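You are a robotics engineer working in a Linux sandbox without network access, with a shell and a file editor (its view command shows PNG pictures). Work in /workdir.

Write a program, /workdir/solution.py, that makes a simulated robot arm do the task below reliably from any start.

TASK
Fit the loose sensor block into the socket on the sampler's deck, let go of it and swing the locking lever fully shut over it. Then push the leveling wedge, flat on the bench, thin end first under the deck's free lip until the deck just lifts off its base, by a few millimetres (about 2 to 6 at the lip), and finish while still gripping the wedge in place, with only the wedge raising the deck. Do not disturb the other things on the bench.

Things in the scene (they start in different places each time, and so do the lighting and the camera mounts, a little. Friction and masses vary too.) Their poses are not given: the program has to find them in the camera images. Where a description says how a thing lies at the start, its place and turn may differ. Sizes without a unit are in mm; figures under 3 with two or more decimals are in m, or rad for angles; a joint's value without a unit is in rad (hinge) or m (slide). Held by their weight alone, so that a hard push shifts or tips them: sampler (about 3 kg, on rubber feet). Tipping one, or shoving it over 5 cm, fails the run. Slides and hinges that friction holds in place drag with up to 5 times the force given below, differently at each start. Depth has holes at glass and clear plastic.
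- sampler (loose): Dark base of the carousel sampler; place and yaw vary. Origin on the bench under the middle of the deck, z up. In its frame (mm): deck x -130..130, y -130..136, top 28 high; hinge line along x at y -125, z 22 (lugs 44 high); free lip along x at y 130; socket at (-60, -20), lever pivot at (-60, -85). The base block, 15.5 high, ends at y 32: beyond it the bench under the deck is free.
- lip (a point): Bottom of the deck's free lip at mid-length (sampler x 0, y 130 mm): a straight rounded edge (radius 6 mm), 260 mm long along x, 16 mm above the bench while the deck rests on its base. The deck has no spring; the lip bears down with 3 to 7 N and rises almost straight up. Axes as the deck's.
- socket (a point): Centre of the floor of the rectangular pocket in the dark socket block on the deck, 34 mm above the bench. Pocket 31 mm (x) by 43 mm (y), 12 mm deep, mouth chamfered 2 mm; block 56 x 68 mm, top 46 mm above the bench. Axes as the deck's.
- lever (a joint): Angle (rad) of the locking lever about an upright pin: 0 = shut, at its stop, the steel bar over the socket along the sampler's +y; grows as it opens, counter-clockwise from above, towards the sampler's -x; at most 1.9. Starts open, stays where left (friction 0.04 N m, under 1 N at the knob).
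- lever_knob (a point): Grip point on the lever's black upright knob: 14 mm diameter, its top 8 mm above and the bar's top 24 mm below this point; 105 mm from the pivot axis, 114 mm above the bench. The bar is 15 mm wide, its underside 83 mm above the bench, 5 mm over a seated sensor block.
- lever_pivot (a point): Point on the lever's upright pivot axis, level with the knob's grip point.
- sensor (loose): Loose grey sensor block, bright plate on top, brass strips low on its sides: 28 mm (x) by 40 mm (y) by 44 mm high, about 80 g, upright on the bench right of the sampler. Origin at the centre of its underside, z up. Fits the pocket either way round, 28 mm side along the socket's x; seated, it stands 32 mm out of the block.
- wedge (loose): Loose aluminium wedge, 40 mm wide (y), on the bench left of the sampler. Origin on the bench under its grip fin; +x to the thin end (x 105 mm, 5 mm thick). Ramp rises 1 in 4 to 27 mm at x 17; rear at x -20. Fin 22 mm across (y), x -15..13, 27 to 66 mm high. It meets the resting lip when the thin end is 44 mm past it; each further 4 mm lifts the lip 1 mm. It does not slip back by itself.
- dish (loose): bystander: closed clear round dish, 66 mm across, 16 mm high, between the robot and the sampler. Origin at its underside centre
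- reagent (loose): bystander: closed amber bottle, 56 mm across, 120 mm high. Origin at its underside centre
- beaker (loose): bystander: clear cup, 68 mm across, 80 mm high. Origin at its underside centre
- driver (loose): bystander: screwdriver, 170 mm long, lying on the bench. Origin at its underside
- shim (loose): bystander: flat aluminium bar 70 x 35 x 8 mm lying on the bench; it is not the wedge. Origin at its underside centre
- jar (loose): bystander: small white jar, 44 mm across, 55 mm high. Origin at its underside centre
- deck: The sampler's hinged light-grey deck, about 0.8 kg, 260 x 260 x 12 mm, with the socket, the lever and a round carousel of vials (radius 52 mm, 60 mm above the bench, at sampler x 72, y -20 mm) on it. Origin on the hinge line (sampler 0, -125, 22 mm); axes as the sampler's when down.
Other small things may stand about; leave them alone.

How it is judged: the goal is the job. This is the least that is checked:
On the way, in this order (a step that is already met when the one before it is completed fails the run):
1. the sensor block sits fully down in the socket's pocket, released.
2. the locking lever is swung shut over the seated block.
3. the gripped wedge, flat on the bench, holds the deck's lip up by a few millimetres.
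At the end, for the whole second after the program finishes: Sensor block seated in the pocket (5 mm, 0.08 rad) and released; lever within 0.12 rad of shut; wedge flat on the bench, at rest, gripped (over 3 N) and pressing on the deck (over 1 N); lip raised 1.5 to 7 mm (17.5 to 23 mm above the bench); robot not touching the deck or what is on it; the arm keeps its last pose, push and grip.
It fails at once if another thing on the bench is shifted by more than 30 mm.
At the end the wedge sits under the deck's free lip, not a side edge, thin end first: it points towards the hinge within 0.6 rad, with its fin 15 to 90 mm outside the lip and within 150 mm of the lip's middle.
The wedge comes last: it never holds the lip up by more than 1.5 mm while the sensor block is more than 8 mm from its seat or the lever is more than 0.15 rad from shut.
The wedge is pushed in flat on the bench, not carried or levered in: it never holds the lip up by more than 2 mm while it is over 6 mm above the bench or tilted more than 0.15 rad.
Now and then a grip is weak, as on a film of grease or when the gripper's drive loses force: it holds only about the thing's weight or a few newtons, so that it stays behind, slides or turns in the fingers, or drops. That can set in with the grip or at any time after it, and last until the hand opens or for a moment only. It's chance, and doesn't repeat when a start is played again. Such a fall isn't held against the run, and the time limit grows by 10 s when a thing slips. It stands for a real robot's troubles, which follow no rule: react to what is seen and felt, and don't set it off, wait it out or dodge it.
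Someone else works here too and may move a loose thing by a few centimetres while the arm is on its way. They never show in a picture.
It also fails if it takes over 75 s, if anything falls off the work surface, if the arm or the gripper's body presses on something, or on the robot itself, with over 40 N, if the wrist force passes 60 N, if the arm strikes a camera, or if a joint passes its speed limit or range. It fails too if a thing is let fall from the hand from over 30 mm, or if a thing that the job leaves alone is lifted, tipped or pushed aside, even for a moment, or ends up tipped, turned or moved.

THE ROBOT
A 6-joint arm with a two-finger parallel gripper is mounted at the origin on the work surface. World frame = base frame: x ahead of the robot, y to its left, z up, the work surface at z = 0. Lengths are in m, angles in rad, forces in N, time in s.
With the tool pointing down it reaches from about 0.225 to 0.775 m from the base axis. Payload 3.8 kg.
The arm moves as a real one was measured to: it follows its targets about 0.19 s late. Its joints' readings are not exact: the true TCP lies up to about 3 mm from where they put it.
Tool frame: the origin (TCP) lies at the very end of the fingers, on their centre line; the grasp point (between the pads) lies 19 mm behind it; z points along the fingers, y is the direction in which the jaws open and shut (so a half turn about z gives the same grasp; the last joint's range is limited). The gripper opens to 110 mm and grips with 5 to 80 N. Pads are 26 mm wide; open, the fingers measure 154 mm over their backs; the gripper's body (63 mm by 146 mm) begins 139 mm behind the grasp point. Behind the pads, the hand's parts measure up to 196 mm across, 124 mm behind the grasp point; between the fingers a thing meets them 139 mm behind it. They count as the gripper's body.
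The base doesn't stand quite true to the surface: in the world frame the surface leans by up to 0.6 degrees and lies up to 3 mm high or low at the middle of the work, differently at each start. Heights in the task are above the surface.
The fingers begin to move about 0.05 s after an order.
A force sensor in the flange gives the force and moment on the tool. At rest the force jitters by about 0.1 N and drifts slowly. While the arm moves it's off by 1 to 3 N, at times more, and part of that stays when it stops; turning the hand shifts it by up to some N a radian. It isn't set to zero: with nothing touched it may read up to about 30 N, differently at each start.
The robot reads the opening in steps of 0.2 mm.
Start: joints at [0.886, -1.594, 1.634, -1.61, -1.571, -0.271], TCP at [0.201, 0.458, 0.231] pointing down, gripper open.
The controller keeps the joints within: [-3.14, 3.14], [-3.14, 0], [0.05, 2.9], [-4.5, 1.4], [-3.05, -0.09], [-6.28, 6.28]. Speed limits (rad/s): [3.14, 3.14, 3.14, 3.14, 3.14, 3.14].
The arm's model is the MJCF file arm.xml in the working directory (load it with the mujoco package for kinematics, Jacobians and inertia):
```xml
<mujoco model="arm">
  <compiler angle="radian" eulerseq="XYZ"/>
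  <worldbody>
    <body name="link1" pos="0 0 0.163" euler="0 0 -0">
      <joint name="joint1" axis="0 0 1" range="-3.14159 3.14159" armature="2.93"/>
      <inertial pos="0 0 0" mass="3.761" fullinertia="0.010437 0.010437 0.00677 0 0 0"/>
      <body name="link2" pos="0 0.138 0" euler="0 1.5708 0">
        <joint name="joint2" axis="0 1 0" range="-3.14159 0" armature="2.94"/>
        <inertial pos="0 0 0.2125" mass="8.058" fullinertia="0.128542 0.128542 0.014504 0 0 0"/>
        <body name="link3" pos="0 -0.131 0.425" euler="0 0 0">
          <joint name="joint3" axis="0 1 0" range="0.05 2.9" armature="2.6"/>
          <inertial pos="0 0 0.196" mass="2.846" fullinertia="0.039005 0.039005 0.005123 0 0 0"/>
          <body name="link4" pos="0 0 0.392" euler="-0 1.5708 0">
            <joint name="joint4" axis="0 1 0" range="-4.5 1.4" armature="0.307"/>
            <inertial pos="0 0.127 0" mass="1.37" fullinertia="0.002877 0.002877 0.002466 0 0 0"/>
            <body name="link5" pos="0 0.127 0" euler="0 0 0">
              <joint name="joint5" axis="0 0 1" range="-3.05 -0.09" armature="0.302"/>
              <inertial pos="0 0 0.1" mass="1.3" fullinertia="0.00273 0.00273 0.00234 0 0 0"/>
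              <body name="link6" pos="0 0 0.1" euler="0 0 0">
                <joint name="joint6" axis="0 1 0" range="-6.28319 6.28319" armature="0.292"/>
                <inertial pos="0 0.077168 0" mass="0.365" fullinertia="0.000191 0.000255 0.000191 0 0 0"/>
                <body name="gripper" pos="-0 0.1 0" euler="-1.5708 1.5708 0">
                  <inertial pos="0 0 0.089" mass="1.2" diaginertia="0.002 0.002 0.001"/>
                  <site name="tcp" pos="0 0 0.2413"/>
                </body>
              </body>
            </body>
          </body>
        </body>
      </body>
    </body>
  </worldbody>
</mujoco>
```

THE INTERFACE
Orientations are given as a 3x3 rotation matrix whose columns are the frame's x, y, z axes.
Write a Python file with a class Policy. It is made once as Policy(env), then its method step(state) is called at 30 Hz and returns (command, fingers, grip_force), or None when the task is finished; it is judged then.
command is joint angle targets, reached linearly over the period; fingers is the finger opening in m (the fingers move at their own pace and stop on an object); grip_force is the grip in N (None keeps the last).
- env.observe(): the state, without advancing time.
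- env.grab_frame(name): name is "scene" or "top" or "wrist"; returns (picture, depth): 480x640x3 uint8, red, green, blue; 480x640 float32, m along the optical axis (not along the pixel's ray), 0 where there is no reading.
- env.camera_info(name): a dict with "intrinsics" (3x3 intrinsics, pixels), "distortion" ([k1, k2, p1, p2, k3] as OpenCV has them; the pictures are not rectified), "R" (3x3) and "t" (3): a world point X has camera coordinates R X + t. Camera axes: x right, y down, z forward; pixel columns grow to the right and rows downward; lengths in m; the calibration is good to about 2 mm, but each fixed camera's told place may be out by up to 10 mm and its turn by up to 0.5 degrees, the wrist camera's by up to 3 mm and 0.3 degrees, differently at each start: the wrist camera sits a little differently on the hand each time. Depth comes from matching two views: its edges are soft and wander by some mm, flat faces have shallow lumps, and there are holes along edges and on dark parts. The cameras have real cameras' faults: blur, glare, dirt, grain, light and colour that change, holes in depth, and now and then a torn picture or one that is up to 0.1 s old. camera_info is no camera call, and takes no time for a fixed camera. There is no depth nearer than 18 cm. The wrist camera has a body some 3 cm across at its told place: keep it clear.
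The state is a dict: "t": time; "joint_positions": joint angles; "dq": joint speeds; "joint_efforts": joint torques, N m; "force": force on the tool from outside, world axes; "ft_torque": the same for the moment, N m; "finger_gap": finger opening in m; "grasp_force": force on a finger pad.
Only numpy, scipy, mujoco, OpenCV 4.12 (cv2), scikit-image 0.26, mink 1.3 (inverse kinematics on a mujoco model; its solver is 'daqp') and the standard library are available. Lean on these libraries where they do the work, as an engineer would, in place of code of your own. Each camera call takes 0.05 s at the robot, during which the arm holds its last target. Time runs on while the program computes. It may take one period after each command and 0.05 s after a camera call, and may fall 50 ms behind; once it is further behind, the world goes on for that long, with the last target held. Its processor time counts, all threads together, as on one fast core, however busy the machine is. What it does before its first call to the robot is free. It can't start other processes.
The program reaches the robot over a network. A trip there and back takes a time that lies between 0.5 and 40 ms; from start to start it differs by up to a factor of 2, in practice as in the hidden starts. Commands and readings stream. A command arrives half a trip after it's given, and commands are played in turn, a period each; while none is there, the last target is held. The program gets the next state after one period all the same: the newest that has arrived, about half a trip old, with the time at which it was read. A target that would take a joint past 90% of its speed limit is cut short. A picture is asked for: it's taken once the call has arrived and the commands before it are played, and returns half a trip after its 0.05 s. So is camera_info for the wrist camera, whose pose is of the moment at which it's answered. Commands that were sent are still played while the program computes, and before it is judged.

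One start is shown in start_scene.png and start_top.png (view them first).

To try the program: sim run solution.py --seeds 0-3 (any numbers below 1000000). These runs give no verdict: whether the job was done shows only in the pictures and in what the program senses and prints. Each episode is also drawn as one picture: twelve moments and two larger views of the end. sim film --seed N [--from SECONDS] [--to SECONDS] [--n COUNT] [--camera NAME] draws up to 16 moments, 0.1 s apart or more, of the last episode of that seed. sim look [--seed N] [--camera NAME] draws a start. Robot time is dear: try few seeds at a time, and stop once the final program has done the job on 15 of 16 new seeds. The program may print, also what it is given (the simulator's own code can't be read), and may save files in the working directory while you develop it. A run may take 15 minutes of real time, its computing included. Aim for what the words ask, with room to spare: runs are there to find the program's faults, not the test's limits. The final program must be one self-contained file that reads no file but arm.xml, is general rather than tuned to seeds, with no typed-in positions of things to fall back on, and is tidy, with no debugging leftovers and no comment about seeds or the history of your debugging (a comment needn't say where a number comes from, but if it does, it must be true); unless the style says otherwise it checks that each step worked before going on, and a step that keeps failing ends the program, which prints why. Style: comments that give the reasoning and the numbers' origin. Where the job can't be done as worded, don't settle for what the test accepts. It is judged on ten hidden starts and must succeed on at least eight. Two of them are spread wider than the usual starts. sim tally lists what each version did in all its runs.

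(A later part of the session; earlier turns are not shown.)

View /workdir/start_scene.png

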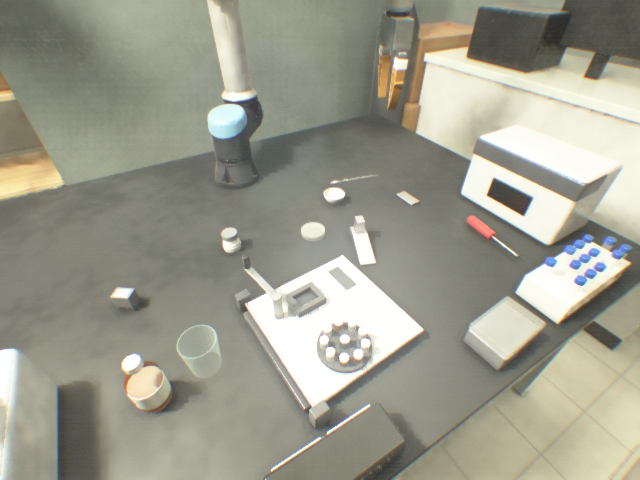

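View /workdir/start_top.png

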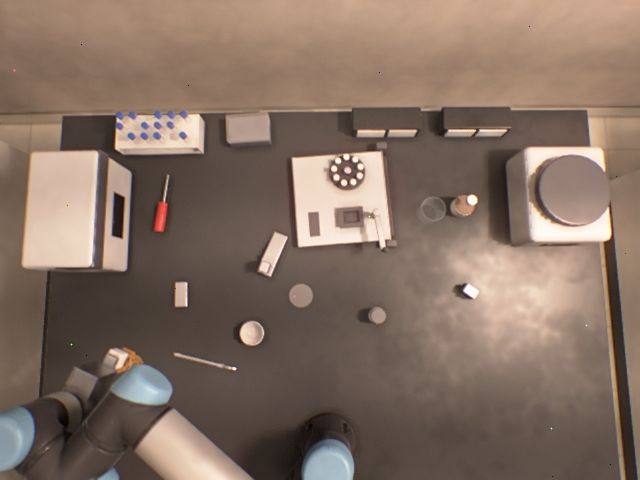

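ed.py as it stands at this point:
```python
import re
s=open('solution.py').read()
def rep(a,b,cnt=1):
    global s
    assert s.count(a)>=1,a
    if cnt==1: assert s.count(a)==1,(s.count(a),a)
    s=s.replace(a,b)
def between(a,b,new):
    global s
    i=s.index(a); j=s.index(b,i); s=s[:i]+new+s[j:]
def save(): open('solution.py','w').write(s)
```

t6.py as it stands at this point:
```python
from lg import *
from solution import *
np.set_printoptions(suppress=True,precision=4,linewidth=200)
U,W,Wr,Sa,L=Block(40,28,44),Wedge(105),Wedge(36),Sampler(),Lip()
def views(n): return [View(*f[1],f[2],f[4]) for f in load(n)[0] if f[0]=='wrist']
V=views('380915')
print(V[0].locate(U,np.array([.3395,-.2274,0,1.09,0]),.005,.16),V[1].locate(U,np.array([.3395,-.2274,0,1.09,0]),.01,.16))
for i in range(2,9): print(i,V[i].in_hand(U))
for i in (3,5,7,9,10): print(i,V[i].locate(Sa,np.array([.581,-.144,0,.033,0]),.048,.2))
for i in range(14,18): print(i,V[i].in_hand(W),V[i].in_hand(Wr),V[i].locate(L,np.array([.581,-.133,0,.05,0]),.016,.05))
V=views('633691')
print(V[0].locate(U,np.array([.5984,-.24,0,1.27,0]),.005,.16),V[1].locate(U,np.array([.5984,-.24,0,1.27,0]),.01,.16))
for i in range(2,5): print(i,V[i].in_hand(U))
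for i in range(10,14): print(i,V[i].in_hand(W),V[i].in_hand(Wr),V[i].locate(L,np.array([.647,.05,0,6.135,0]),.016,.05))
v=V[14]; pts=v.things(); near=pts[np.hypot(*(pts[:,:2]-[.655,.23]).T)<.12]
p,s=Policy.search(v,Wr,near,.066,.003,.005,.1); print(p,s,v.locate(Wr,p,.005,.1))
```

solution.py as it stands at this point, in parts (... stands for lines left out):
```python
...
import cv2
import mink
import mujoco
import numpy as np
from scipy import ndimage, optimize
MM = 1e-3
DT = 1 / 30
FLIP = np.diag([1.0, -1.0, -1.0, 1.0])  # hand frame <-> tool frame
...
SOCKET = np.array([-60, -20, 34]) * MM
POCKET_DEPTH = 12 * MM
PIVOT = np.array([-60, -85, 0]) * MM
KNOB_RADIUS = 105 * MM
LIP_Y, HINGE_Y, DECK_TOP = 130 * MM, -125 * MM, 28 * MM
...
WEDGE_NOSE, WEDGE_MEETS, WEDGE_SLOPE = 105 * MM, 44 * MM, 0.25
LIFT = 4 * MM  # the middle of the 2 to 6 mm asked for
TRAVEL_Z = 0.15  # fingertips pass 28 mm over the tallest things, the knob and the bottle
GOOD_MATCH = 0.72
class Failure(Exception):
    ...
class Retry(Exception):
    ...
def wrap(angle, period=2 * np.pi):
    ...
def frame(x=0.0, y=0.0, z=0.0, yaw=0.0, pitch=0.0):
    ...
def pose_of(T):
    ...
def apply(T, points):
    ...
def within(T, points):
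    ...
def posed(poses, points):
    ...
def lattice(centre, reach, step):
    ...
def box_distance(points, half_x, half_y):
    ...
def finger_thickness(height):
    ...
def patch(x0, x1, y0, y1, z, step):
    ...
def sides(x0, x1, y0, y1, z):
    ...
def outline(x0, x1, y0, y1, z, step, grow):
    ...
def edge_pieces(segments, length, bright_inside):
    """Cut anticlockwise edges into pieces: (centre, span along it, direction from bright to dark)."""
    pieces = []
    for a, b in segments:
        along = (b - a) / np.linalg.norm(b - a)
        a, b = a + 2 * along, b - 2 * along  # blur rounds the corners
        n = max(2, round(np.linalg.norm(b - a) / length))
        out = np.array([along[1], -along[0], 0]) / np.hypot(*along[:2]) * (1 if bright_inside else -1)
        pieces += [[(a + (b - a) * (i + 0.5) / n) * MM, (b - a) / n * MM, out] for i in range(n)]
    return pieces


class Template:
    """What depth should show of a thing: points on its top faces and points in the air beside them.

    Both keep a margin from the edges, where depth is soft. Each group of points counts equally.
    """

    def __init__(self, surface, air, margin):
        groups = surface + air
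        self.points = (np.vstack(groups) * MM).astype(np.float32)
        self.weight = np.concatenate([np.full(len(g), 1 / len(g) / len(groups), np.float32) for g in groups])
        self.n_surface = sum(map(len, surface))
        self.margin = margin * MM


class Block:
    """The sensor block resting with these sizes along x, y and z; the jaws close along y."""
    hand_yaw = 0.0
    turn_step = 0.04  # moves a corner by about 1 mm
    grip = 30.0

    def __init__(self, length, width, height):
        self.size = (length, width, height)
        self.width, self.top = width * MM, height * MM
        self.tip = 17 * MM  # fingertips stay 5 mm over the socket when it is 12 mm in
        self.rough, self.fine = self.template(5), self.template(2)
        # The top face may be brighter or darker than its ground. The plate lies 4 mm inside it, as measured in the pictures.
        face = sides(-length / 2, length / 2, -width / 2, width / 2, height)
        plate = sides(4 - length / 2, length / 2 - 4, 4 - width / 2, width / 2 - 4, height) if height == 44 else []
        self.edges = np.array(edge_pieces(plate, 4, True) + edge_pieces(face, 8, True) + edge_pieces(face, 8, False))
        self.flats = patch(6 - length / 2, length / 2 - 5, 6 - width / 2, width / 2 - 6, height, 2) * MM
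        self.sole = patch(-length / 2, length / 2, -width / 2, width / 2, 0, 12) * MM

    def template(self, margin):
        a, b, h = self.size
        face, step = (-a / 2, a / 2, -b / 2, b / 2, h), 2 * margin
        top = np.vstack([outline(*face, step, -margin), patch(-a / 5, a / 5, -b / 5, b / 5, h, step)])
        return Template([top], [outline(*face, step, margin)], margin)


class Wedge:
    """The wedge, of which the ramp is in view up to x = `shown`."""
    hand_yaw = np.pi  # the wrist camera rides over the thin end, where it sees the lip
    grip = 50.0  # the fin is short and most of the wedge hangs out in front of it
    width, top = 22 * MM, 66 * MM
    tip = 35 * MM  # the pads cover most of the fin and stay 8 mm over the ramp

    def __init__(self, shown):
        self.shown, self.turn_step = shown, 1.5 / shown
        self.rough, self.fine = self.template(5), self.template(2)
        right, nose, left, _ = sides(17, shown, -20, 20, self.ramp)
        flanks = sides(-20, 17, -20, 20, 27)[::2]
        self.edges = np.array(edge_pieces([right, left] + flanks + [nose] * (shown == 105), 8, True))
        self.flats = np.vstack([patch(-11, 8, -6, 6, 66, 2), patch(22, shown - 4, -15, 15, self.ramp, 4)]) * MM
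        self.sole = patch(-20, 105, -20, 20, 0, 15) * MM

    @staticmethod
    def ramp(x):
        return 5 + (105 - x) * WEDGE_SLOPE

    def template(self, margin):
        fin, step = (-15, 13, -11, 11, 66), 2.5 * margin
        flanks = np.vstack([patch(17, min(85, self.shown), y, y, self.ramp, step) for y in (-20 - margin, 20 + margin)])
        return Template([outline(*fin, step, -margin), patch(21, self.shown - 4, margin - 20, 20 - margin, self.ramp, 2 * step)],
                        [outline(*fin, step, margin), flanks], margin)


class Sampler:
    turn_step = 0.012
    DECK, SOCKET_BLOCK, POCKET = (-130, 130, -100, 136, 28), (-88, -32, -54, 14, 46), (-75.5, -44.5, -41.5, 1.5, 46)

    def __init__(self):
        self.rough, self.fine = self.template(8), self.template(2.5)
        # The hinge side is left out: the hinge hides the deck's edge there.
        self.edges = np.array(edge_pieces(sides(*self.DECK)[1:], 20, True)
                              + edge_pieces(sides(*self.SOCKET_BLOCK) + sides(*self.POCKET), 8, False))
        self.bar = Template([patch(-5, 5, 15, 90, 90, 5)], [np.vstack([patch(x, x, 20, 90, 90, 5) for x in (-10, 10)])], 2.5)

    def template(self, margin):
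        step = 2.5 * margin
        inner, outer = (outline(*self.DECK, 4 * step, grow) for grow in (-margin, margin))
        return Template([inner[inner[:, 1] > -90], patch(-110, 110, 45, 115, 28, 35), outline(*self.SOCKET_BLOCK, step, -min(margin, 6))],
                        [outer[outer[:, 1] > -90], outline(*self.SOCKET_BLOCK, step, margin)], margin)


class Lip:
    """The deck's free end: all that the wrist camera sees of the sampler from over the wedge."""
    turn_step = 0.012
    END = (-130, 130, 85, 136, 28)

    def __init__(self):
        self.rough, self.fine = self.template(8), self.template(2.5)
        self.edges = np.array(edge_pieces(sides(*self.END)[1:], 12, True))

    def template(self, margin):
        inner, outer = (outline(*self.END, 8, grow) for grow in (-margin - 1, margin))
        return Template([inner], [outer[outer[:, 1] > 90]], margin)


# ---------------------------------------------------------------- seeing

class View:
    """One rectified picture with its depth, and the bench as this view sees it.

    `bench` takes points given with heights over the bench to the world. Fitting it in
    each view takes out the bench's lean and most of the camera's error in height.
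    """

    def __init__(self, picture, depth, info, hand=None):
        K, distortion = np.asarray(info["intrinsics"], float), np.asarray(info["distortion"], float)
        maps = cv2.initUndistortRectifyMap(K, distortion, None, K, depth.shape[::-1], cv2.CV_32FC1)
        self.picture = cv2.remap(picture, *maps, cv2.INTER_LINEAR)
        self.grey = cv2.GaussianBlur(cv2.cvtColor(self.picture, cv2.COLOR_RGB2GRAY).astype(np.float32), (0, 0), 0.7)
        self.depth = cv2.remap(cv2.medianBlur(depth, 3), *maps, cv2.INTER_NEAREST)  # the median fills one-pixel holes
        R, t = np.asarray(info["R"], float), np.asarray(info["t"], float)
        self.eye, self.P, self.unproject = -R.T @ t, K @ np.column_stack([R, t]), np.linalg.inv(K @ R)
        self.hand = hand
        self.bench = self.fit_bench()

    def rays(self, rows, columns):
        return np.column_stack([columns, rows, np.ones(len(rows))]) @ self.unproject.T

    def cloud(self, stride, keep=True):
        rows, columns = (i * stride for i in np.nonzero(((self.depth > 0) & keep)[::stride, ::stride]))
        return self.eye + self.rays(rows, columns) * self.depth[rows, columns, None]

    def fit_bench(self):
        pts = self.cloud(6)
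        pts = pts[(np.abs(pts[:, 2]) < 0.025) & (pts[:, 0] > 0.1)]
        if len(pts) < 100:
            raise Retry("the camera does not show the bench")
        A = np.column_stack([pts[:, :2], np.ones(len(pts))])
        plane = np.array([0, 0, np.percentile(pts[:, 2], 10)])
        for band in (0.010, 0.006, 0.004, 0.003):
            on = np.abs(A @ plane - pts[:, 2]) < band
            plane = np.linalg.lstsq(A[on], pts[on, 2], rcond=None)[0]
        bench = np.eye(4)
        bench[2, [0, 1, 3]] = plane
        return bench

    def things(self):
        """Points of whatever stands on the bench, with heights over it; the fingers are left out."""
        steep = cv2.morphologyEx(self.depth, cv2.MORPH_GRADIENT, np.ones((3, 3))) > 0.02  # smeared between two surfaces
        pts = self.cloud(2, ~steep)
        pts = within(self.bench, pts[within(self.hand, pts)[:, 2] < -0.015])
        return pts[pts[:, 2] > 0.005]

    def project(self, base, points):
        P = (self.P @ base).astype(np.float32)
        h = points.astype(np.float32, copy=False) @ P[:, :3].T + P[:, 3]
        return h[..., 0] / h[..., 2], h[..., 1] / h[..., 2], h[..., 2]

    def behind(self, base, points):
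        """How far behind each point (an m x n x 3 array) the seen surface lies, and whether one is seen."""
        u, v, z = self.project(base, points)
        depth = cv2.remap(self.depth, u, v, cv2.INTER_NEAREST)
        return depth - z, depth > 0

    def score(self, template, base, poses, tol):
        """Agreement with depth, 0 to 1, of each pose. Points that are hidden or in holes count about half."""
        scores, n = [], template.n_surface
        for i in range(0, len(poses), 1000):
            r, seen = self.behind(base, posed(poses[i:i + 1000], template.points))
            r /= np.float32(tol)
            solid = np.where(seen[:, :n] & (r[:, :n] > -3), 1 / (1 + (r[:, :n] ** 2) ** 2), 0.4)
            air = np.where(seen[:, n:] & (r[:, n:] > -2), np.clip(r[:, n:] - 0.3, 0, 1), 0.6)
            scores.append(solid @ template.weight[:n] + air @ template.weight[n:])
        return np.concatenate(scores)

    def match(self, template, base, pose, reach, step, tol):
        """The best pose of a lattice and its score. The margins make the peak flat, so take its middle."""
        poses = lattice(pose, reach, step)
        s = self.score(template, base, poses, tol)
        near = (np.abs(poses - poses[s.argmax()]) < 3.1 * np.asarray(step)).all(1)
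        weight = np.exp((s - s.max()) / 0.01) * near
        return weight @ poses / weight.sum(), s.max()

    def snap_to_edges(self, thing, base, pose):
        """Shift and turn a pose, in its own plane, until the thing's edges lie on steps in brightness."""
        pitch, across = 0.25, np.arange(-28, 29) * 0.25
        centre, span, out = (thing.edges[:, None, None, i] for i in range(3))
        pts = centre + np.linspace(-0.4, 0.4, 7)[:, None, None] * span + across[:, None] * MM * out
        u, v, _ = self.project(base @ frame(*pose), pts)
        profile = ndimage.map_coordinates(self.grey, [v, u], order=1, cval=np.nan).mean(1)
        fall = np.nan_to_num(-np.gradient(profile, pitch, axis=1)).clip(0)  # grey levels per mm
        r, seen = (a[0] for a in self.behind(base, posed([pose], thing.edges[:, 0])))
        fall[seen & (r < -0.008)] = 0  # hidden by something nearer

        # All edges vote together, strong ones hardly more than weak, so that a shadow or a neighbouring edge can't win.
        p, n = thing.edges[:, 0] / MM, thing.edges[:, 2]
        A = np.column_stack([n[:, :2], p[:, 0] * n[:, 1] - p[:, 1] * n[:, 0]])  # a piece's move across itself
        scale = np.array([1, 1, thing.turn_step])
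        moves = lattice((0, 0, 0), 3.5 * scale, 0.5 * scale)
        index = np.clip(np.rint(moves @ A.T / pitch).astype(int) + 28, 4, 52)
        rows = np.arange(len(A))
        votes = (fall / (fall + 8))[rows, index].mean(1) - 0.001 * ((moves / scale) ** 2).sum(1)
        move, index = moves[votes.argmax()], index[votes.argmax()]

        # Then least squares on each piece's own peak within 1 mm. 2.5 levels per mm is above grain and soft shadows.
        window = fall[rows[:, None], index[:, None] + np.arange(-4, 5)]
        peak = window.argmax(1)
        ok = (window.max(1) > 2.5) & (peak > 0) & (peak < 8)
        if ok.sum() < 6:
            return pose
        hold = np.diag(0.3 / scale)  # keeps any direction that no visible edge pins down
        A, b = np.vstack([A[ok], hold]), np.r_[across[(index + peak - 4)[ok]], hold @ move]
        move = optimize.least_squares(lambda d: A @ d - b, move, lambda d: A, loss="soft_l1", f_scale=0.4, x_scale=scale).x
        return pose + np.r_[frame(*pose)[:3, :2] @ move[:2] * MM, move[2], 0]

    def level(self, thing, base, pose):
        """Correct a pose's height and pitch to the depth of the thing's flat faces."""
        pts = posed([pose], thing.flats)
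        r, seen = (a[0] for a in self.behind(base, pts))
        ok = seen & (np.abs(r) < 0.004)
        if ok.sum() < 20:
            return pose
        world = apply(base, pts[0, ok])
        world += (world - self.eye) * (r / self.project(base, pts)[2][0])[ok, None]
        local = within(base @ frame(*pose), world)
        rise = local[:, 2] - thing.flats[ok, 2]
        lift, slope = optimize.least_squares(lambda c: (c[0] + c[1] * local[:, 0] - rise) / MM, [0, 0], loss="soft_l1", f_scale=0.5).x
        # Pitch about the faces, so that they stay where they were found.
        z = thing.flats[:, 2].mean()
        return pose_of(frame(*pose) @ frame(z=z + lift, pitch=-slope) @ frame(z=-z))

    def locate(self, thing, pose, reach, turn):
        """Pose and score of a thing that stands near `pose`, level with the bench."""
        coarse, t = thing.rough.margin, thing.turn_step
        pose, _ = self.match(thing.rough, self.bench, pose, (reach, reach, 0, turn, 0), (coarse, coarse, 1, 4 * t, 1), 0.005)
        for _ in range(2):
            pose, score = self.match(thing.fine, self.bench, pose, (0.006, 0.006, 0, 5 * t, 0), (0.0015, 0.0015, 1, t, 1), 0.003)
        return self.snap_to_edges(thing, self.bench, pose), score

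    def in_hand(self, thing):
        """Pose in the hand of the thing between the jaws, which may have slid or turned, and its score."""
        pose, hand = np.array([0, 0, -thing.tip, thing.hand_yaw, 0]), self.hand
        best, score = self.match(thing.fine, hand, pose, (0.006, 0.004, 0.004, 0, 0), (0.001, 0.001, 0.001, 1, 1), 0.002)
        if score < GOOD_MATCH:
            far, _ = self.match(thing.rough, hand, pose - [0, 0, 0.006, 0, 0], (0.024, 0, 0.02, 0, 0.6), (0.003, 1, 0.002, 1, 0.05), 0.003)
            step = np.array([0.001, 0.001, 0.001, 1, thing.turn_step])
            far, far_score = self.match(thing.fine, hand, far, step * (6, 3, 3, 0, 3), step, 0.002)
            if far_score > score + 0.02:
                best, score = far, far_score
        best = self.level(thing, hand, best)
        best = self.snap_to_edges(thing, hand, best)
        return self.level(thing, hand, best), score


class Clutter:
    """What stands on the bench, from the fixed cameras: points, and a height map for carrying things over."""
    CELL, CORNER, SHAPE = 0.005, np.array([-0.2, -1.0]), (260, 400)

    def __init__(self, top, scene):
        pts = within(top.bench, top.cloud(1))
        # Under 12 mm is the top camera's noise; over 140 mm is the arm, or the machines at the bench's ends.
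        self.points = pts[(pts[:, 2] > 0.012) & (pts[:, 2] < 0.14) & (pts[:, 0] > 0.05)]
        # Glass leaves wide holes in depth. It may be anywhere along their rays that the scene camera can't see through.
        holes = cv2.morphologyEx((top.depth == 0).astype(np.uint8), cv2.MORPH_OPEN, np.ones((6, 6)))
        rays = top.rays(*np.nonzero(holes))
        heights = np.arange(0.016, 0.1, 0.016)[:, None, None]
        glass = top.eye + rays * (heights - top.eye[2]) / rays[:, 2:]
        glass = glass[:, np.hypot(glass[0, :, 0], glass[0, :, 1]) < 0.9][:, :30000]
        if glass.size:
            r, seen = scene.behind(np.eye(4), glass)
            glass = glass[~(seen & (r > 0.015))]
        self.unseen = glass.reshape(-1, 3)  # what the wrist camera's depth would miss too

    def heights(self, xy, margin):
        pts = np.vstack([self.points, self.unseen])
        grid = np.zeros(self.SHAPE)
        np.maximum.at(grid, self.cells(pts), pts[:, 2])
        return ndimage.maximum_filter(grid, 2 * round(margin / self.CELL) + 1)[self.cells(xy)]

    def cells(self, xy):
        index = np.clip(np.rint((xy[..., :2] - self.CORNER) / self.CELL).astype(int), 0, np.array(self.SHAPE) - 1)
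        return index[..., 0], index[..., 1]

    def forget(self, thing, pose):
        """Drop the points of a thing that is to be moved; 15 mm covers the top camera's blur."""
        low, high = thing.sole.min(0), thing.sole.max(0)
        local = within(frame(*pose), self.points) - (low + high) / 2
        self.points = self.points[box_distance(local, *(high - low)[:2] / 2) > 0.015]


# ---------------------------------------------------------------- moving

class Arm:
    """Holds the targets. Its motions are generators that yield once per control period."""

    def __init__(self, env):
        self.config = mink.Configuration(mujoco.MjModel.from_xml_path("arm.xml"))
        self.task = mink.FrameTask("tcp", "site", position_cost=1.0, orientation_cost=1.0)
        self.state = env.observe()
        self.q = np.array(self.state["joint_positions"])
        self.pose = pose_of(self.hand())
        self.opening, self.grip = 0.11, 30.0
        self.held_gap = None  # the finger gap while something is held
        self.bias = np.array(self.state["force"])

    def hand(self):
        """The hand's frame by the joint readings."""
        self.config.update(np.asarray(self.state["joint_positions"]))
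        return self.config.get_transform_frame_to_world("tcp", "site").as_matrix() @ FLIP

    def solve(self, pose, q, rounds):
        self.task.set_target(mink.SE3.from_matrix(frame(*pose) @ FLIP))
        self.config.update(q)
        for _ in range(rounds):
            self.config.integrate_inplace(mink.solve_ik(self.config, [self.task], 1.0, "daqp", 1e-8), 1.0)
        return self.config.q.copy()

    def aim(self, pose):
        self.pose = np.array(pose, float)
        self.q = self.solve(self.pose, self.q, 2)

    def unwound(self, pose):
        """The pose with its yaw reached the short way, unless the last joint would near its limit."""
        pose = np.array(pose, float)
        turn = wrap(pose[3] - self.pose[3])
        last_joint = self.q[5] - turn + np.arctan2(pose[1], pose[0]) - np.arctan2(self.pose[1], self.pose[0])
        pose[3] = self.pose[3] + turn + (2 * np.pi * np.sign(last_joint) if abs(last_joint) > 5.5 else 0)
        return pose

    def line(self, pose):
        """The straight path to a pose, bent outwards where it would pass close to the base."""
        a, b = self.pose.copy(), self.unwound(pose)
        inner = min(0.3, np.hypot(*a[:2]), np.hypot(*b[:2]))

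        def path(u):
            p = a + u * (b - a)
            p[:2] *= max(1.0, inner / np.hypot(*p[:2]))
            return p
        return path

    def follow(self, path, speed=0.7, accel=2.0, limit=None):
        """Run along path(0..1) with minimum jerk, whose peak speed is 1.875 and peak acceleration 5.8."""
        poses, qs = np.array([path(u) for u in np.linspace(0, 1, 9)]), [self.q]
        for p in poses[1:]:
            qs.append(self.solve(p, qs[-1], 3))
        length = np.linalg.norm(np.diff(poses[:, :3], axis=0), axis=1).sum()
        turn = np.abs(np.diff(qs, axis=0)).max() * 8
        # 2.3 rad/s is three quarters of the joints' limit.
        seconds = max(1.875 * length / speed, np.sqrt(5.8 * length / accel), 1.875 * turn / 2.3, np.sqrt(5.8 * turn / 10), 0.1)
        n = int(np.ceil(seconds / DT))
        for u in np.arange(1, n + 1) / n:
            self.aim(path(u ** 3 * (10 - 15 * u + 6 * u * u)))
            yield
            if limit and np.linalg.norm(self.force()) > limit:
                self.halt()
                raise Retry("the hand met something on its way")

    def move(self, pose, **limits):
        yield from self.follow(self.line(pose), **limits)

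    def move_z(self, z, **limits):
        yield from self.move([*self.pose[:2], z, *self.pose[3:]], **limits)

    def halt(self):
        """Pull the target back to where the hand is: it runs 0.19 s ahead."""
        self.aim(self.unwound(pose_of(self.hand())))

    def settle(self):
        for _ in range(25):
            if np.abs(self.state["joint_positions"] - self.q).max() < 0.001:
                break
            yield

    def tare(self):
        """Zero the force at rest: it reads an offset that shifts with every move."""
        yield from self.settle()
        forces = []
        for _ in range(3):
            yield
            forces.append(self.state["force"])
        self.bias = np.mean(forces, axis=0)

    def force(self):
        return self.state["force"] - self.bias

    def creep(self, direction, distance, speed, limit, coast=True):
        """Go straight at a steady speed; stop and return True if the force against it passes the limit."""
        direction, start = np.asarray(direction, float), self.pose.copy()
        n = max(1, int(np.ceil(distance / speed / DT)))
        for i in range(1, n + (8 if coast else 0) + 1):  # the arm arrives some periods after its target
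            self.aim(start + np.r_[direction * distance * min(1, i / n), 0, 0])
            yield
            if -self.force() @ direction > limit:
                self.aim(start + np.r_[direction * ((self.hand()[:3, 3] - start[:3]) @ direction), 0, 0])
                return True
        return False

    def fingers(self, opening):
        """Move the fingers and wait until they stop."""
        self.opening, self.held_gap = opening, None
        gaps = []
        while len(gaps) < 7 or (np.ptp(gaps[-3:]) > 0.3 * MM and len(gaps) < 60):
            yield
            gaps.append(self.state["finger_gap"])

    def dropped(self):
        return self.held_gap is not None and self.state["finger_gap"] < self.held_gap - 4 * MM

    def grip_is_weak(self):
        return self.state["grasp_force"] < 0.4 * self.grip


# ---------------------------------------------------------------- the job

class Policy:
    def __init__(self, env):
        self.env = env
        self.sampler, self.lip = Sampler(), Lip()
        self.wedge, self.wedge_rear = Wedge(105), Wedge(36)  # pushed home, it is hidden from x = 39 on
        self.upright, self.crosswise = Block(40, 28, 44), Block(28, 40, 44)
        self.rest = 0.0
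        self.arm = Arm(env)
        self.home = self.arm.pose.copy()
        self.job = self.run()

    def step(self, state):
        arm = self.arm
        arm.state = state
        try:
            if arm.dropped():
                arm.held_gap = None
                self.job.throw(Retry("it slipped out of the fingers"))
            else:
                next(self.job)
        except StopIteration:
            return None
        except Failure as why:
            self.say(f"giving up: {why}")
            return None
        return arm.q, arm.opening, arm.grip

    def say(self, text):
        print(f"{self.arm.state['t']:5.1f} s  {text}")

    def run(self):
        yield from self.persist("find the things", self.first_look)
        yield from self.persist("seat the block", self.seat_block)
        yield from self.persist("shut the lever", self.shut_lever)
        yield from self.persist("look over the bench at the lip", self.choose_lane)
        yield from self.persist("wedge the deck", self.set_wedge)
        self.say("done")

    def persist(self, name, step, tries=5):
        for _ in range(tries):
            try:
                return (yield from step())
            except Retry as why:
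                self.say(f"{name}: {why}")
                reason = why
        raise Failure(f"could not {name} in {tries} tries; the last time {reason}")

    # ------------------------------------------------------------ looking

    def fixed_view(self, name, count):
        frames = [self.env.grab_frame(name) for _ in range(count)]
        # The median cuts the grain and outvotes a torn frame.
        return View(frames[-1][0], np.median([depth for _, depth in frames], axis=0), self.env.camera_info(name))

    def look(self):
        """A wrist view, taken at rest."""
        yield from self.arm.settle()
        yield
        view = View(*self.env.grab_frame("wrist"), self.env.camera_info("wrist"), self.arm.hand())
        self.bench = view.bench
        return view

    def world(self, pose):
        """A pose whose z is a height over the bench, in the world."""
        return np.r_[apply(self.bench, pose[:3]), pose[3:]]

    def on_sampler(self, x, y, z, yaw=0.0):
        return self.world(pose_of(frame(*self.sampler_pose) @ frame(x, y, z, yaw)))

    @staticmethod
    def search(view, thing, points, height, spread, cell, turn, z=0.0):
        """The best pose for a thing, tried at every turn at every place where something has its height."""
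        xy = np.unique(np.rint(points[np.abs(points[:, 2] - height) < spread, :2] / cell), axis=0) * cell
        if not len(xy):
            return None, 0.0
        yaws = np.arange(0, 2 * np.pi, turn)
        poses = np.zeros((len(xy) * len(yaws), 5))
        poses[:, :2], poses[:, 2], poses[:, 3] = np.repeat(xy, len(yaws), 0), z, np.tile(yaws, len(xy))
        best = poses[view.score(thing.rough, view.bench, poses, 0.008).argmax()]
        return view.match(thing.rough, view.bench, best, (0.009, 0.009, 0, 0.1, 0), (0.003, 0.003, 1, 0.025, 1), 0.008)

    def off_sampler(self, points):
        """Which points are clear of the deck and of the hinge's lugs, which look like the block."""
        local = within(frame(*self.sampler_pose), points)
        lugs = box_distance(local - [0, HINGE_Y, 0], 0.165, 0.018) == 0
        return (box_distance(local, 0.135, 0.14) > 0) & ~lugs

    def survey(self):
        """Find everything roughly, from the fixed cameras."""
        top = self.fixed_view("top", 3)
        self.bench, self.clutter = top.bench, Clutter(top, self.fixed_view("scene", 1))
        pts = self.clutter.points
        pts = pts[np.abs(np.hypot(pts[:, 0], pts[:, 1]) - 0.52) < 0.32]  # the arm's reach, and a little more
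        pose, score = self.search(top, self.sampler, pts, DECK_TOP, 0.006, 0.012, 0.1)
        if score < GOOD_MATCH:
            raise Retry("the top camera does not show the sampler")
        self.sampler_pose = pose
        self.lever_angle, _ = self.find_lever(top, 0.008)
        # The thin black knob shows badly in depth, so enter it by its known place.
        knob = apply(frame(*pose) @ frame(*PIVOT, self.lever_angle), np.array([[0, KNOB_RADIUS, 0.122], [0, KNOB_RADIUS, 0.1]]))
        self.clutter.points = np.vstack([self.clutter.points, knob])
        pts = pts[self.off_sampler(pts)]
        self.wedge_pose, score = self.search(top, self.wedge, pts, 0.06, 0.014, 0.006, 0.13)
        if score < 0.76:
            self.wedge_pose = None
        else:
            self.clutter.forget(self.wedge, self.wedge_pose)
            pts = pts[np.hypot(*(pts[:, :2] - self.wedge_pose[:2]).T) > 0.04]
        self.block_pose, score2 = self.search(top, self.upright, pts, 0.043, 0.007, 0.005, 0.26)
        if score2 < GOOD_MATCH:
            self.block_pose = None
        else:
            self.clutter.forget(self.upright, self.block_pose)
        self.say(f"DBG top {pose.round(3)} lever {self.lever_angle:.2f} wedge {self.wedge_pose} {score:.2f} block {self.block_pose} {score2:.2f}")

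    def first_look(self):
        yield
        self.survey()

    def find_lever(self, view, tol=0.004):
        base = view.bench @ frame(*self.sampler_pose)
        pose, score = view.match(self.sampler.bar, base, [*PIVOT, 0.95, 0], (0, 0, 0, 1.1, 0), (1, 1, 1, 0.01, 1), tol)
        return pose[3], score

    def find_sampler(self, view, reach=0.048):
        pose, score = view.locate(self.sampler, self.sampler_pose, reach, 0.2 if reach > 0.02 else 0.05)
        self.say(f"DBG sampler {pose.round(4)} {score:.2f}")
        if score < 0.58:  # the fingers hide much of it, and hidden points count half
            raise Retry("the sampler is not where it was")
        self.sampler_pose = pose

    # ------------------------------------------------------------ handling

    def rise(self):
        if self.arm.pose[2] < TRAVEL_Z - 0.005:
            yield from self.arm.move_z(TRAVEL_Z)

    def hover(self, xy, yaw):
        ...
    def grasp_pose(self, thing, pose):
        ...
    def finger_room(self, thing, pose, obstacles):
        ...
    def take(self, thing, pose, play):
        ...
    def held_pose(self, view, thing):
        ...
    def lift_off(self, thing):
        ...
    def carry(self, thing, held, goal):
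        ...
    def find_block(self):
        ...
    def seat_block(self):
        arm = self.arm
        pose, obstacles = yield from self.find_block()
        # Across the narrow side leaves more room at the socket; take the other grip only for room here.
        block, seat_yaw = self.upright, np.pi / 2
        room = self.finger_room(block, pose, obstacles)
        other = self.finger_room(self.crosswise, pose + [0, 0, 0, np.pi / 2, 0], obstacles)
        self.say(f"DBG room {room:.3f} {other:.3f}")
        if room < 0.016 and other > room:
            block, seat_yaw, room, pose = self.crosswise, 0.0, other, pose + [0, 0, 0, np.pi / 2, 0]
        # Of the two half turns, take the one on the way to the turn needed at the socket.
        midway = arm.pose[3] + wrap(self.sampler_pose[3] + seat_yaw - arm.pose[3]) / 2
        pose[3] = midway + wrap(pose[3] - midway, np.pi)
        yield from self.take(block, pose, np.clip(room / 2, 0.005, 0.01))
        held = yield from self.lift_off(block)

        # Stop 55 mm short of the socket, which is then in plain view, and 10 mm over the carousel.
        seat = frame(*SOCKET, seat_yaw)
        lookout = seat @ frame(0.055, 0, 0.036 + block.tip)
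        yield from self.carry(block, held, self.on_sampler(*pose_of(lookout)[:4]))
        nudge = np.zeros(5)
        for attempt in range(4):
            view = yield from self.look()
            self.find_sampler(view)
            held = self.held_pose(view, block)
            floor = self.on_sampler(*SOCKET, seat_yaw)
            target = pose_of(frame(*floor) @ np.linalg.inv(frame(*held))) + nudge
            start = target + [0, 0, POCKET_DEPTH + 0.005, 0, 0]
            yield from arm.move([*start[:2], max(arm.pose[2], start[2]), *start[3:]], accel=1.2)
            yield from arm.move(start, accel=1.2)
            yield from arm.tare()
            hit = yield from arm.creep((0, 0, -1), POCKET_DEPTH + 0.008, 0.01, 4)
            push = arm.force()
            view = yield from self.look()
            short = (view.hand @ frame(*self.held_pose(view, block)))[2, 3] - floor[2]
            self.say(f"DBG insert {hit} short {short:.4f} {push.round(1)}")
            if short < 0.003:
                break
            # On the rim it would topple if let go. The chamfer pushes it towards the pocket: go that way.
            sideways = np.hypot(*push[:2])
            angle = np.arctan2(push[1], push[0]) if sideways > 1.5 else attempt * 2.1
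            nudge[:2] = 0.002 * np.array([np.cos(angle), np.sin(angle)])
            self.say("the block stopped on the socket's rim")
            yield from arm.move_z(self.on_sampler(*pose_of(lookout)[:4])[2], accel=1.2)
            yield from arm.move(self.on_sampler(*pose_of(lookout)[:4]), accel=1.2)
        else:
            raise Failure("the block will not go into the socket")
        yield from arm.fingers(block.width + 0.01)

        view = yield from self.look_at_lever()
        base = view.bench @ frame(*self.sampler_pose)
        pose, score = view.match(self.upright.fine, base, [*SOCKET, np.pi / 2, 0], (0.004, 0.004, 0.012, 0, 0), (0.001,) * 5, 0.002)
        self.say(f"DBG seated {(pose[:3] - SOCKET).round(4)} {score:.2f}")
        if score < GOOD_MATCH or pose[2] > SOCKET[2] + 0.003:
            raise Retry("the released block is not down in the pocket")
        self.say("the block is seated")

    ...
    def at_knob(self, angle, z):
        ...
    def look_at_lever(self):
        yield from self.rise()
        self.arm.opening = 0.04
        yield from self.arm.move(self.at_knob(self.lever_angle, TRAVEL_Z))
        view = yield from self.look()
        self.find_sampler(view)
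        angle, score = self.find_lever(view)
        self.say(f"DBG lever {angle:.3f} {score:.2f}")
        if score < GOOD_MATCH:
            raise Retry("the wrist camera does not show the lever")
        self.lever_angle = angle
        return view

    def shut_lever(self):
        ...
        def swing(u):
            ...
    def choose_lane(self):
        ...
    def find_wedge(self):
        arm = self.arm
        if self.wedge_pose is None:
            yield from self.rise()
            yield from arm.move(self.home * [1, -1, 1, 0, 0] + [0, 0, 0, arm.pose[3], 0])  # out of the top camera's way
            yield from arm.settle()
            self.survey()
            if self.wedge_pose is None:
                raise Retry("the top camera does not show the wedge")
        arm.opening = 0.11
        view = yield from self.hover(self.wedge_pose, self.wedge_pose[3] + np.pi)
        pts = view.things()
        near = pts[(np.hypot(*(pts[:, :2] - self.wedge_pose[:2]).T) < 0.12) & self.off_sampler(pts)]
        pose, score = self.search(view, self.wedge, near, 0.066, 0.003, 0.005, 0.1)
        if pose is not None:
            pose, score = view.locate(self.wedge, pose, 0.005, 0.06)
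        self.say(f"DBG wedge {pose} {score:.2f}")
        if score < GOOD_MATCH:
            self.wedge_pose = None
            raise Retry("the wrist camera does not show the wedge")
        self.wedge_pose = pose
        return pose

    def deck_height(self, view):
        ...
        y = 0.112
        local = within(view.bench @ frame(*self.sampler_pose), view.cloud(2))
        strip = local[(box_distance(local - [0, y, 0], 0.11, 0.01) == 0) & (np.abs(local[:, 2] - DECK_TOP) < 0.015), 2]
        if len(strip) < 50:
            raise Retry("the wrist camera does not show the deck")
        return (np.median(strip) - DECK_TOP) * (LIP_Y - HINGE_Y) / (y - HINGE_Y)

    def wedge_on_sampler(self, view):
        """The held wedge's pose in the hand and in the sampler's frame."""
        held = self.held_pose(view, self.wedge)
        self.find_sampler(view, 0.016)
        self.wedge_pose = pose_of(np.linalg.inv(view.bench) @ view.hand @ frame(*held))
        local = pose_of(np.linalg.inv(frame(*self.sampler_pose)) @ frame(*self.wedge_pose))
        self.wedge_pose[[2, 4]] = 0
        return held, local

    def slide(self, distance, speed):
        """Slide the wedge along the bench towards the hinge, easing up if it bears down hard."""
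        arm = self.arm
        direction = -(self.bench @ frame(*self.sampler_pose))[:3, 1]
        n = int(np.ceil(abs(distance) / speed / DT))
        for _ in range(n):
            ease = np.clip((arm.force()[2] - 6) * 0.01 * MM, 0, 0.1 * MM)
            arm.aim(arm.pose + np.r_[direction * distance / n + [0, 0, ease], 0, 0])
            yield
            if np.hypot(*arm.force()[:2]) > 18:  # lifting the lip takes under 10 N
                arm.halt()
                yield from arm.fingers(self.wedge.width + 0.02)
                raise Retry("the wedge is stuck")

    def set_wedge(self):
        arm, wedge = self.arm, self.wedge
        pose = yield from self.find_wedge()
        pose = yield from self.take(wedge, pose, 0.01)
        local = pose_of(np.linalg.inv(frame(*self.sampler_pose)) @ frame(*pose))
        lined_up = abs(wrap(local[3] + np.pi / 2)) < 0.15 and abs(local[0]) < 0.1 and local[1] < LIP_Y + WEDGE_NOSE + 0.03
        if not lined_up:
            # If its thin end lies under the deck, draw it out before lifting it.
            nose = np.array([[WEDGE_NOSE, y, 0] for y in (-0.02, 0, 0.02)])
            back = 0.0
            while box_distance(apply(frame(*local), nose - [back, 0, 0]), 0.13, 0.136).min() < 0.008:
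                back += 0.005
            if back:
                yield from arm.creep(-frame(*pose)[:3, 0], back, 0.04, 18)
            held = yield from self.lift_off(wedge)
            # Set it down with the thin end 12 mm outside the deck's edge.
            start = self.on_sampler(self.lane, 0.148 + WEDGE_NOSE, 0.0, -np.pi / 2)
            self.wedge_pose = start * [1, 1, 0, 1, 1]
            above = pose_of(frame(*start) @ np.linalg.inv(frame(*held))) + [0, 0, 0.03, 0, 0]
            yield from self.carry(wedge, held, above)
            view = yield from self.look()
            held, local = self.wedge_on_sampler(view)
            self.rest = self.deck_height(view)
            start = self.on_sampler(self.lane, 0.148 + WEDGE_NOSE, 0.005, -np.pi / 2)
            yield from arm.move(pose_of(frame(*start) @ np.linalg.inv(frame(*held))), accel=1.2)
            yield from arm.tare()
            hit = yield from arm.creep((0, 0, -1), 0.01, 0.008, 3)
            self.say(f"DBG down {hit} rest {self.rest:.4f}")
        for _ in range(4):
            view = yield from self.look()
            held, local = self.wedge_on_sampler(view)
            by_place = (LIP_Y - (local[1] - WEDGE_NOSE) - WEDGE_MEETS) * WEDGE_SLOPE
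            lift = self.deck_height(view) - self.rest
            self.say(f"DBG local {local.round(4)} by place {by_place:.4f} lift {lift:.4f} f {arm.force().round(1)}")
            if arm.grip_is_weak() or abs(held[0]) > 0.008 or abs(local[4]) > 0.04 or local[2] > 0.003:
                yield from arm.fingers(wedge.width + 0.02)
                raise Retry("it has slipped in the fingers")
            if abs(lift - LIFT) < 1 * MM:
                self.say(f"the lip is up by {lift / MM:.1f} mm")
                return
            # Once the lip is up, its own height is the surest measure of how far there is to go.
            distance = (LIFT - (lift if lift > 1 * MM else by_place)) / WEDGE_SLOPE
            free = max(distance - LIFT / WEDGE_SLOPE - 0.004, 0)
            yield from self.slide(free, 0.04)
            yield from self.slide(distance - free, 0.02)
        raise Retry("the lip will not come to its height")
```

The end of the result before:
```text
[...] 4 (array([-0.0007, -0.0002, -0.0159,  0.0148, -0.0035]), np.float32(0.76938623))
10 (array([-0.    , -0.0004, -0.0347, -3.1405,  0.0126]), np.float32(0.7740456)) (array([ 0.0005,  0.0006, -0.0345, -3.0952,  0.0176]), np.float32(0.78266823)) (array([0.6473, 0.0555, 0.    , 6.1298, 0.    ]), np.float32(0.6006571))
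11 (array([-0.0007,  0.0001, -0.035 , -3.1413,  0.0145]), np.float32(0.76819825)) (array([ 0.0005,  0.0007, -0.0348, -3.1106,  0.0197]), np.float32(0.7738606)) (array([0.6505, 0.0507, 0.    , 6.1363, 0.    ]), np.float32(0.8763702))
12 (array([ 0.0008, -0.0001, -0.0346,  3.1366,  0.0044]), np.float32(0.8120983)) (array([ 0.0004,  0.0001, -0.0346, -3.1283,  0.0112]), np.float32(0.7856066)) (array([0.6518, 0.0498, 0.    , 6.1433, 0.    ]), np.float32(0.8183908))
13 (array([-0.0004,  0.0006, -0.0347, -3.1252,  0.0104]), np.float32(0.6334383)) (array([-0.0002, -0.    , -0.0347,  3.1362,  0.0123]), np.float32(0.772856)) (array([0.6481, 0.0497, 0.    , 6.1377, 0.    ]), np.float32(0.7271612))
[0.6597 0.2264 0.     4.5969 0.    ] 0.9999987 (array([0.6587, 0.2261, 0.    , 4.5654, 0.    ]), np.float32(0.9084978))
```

```bash
cd /workdir; cat > e2.py <<'E'
from ed import *
rep("move, lambda d: A, loss","move, loss")
between("    def find_sampler(self","    # ------------------------------------------------------------ handling",'''    def find_sampler(self, view, part):
        pose, score = view.locate(part, self.sampler_pose, 0.048, 0.15)
        self.say(f"DBG sampler {pose.round(4)} {score:.2f}")
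        if score < 0.65:  # the fingers hide much of it, and hidden points count half
            raise Retry("the sampler is not where it was")
        self.sampler_pose = pose

''')
rep("self.find_sampler(view)","self.find_sampler(view, self.sampler)",2)
between("    def wedge_on_sampler","    def slide",'''    def wedge_part(self):
        """The model of the wedge to match: only its rear if the deck hides its thin end."""
        nose = within(frame(*self.sampler_pose), apply(frame(*self.wedge_pose), [WEDGE_NOSE - 0.015, 0, 0]))
        return self.wedge_rear if box_distance(nose, 0.13, 0.136) == 0 else self.wedge

    def wedge_on_sampler(self, view):
        """The held wedge's pose in the hand and in the sampler's frame."""
        held = self.held_pose(view, self.wedge_part())
        pose = pose_of(np.linalg.inv(view.bench) @ view.hand @ frame(*held))
        self.wedge_pose = pose * [1, 1, 0, 1, 0]
        return held, pose_of(np.linalg.inv(frame(*self.sampler_pose)) @ frame(*pose))

''')
rep("""            arm.aim(arm.pose + np.r_[direction * distance / n + [0, 0, ease], 0, 0])
""","""            arm.aim(arm.pose + np.r_[direction * distance / n + [0, 0, ease], 0, 0])
            self.wedge_pose[:2] += direction[:2] * distance / n
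""")
rep("""            held, local = self.wedge_on_sampler(view)
            self.rest""","""            self.find_sampler(view, self.lip)
            held, local = self.wedge_on_sampler(view)
            self.rest""")
rep("""        pose, score = self.search(view, self.wedge, near, 0.066, 0.003, 0.005, 0.1)
        if pose is not None:
            pose, score = view.locate(self.wedge, pose, 0.005, 0.06)""","""        part = self.wedge_part()
        pose, score = self.search(view, part, near, 0.066, 0.003, 0.005, 0.1)
        if pose is not None:
            pose, score = view.locate(part, pose, 0.005, 4 * part.turn_step)""")
rep("pose = yield from self.take(wedge, pose, 0.01)","pose = yield from self.take(self.wedge_part(), pose, 0.01)")
save()
E
python e2.py; python t6.py
```

```text
(array([ 0.3393, -0.2281,  0.    ,  1.0801,  0.    ]), np.float32(0.9142735)) (array([ 0.341 , -0.2283,  0.    ,  1.064 ,  0.    ]), np.float32(0.890205))
2 (array([ 0.0055, -0.0005, -0.0161, -0.0583, -0.0083]), np.float32(0.7570568))
3 (array([ 0.0056, -0.0007, -0.0163, -0.0875, -0.019 ]), np.float32(0.7557361))
4 (array([ 0.0054, -0.0008, -0.0164, -0.0803, -0.0195]), np.float32(0.76669085))
5 (array([ 0.0055, -0.0005, -0.0162, -0.0501, -0.0175]), np.float32(0.7633598))
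6 (array([ 0.0064, -0.0007, -0.0161, -0.0795, -0.0154]), np.float32(0.75182796))
7 (array([ 0.0052, -0.0009, -0.0161, -0.0824, -0.0177]), np.float32(0.7577614))
8 (array([ 0.005 , -0.0009, -0.0162, -0.0839, -0.0153]), np.float32(0.7551557))
3 (array([ 0.5813, -0.1326,  0.    ,  0.0536,  0.    ]), np.float32(0.7661824))
5 (array([ 0.5812, -0.1325,  0.    ,  0.0502,  0.    ]), np.float32(0.78411055))
7 (array([ 0.5813, -0.1329,  0.    ,  0.0506,  0.    ]), np.float32(0.7861779))
9 (array([ 0.5786, -0.1323,  0.    ,  0.0393,  0.    ]), np.float32(0.8607608))
10 (array([ 0.5815, -0.1326,  0.    ,  0.0549,  0.    ]), np.float32(0.736493))
14 (array([ 0.0002,  0.0001, -0.0348, -3.1364, -0.0079]), np.float32(0.78050375)) (array([-0.0014,  0.0003, -0.0349, -3.1313,  0.0023]), np.float32(0.78124714)) (array([ 0.5695, -0.1445,  0.    , -0.034 ,  0.    ]), np.float32(0.5))
15 (array([-0.0018, -0.0001, -0.035 ,  3.1364, -0.0009]), np.float32(0.7768576)) (array([-0.0006,  0.0008, -0.0349, -3.1138,  0.002 ]), np.float32(0.78241587)) (array([ 0.5847, -0.132 ,  0.    ,  0.0494,  0.    ]), np.float32(0.95363235))
16 (array([ 0.0002, -0.0003, -0.0349,  3.1374, -0.0062]), np.float32(0.797374)) (array([-0.0016,  0.0001, -0.035 , -3.1298,  0.0009]), np.float32(0.77957284)) (array([ 0.5852, -0.1319,  0.    ,  0.0503,  0.    ]), np.float32(0.8221653))
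17 (array([-0.0012,  0.0003, -0.0349, -3.1391,  0.0143]), np.float32(0.6392372)) (array([-0.0006, -0.0005, -0.0348,  3.1188,  0.0177]), np.float32(0.79532725)) (array([ 0.5825, -0.1335,  0.    ,  0.0511,  0.    ]), np.float32(0.75822335))
(array([ 0.6006, -0.2449,  0.    ,  1.2942,  0.    ]), np.float32(0.9158143)) (array([ 0.6011, -0.2455,  0.    ,  1.2764,  0.    ]), np.float32(0.8952831))
2 (array([-0.0002, -0.0001, -0.016 ,  0.0144, -0.0003]), np.float32(0.7512258))
3 (array([-0.0004, -0.0003, -0.0161,  0.0252,  0.0075]), np.float32(0.7506409))
4 (array([-0.0007, -0.0002, -0.0159,  0.0148, -0.0035]), np.float32(0.76938623))
10 (array([-0.    , -0.0004, -0.0347, -3.1405,  0.0126]), np.float32(0.7740456)) (array([ 0.0005,  0.0006, -0.0345, -3.0952,  0.0176]), np.float32(0.78266823)) (array([0.6473, 0.0555, 0.    , 6.1298, 0.    ]), np.float32(0.6006571))
11 (array([-0.0007,  0.0001, -0.035 , -3.1413,  0.0145]), np.float32(0.76819825)) (array([ 0.0005,  0.0007, -0.0348, -3.1106,  0.0197]), np.float32(0.7738606)) (array([0.6505, 0.0507, 0.    , 6.1363, 0.    ]), np.float32(0.8763702))
12 (array([ 0.0008, -0.0001, -0.0346,  3.1366,  0.0044]), np.float32(0.8120983)) (array([ 0.0004,  0.0001, -0.0346, -3.1283,  0.0112]), np.float32(0.7856066)) (array([0.6518, 0.0498, 0.    , 6.1433, 0.    ]), np.float32(0.8183908))
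13 (array([-0.0004,  0.0006, -0.0347, -3.1252,  0.0104]), np.float32(0.6334383)) (array([-0.0002, -0.    , -0.0347,  3.1362,  0.0123]), np.float32(0.772856)) (array([0.6481, 0.0497, 0.    , 6.1377, 0.    ]), np.float32(0.7271612))
[0.6597 0.2264 0.     4.5969 0.    ] 0.9999987 (array([0.6587, 0.2261, 0.    , 4.5654, 0.    ]), np.float32(0.9084978))
```

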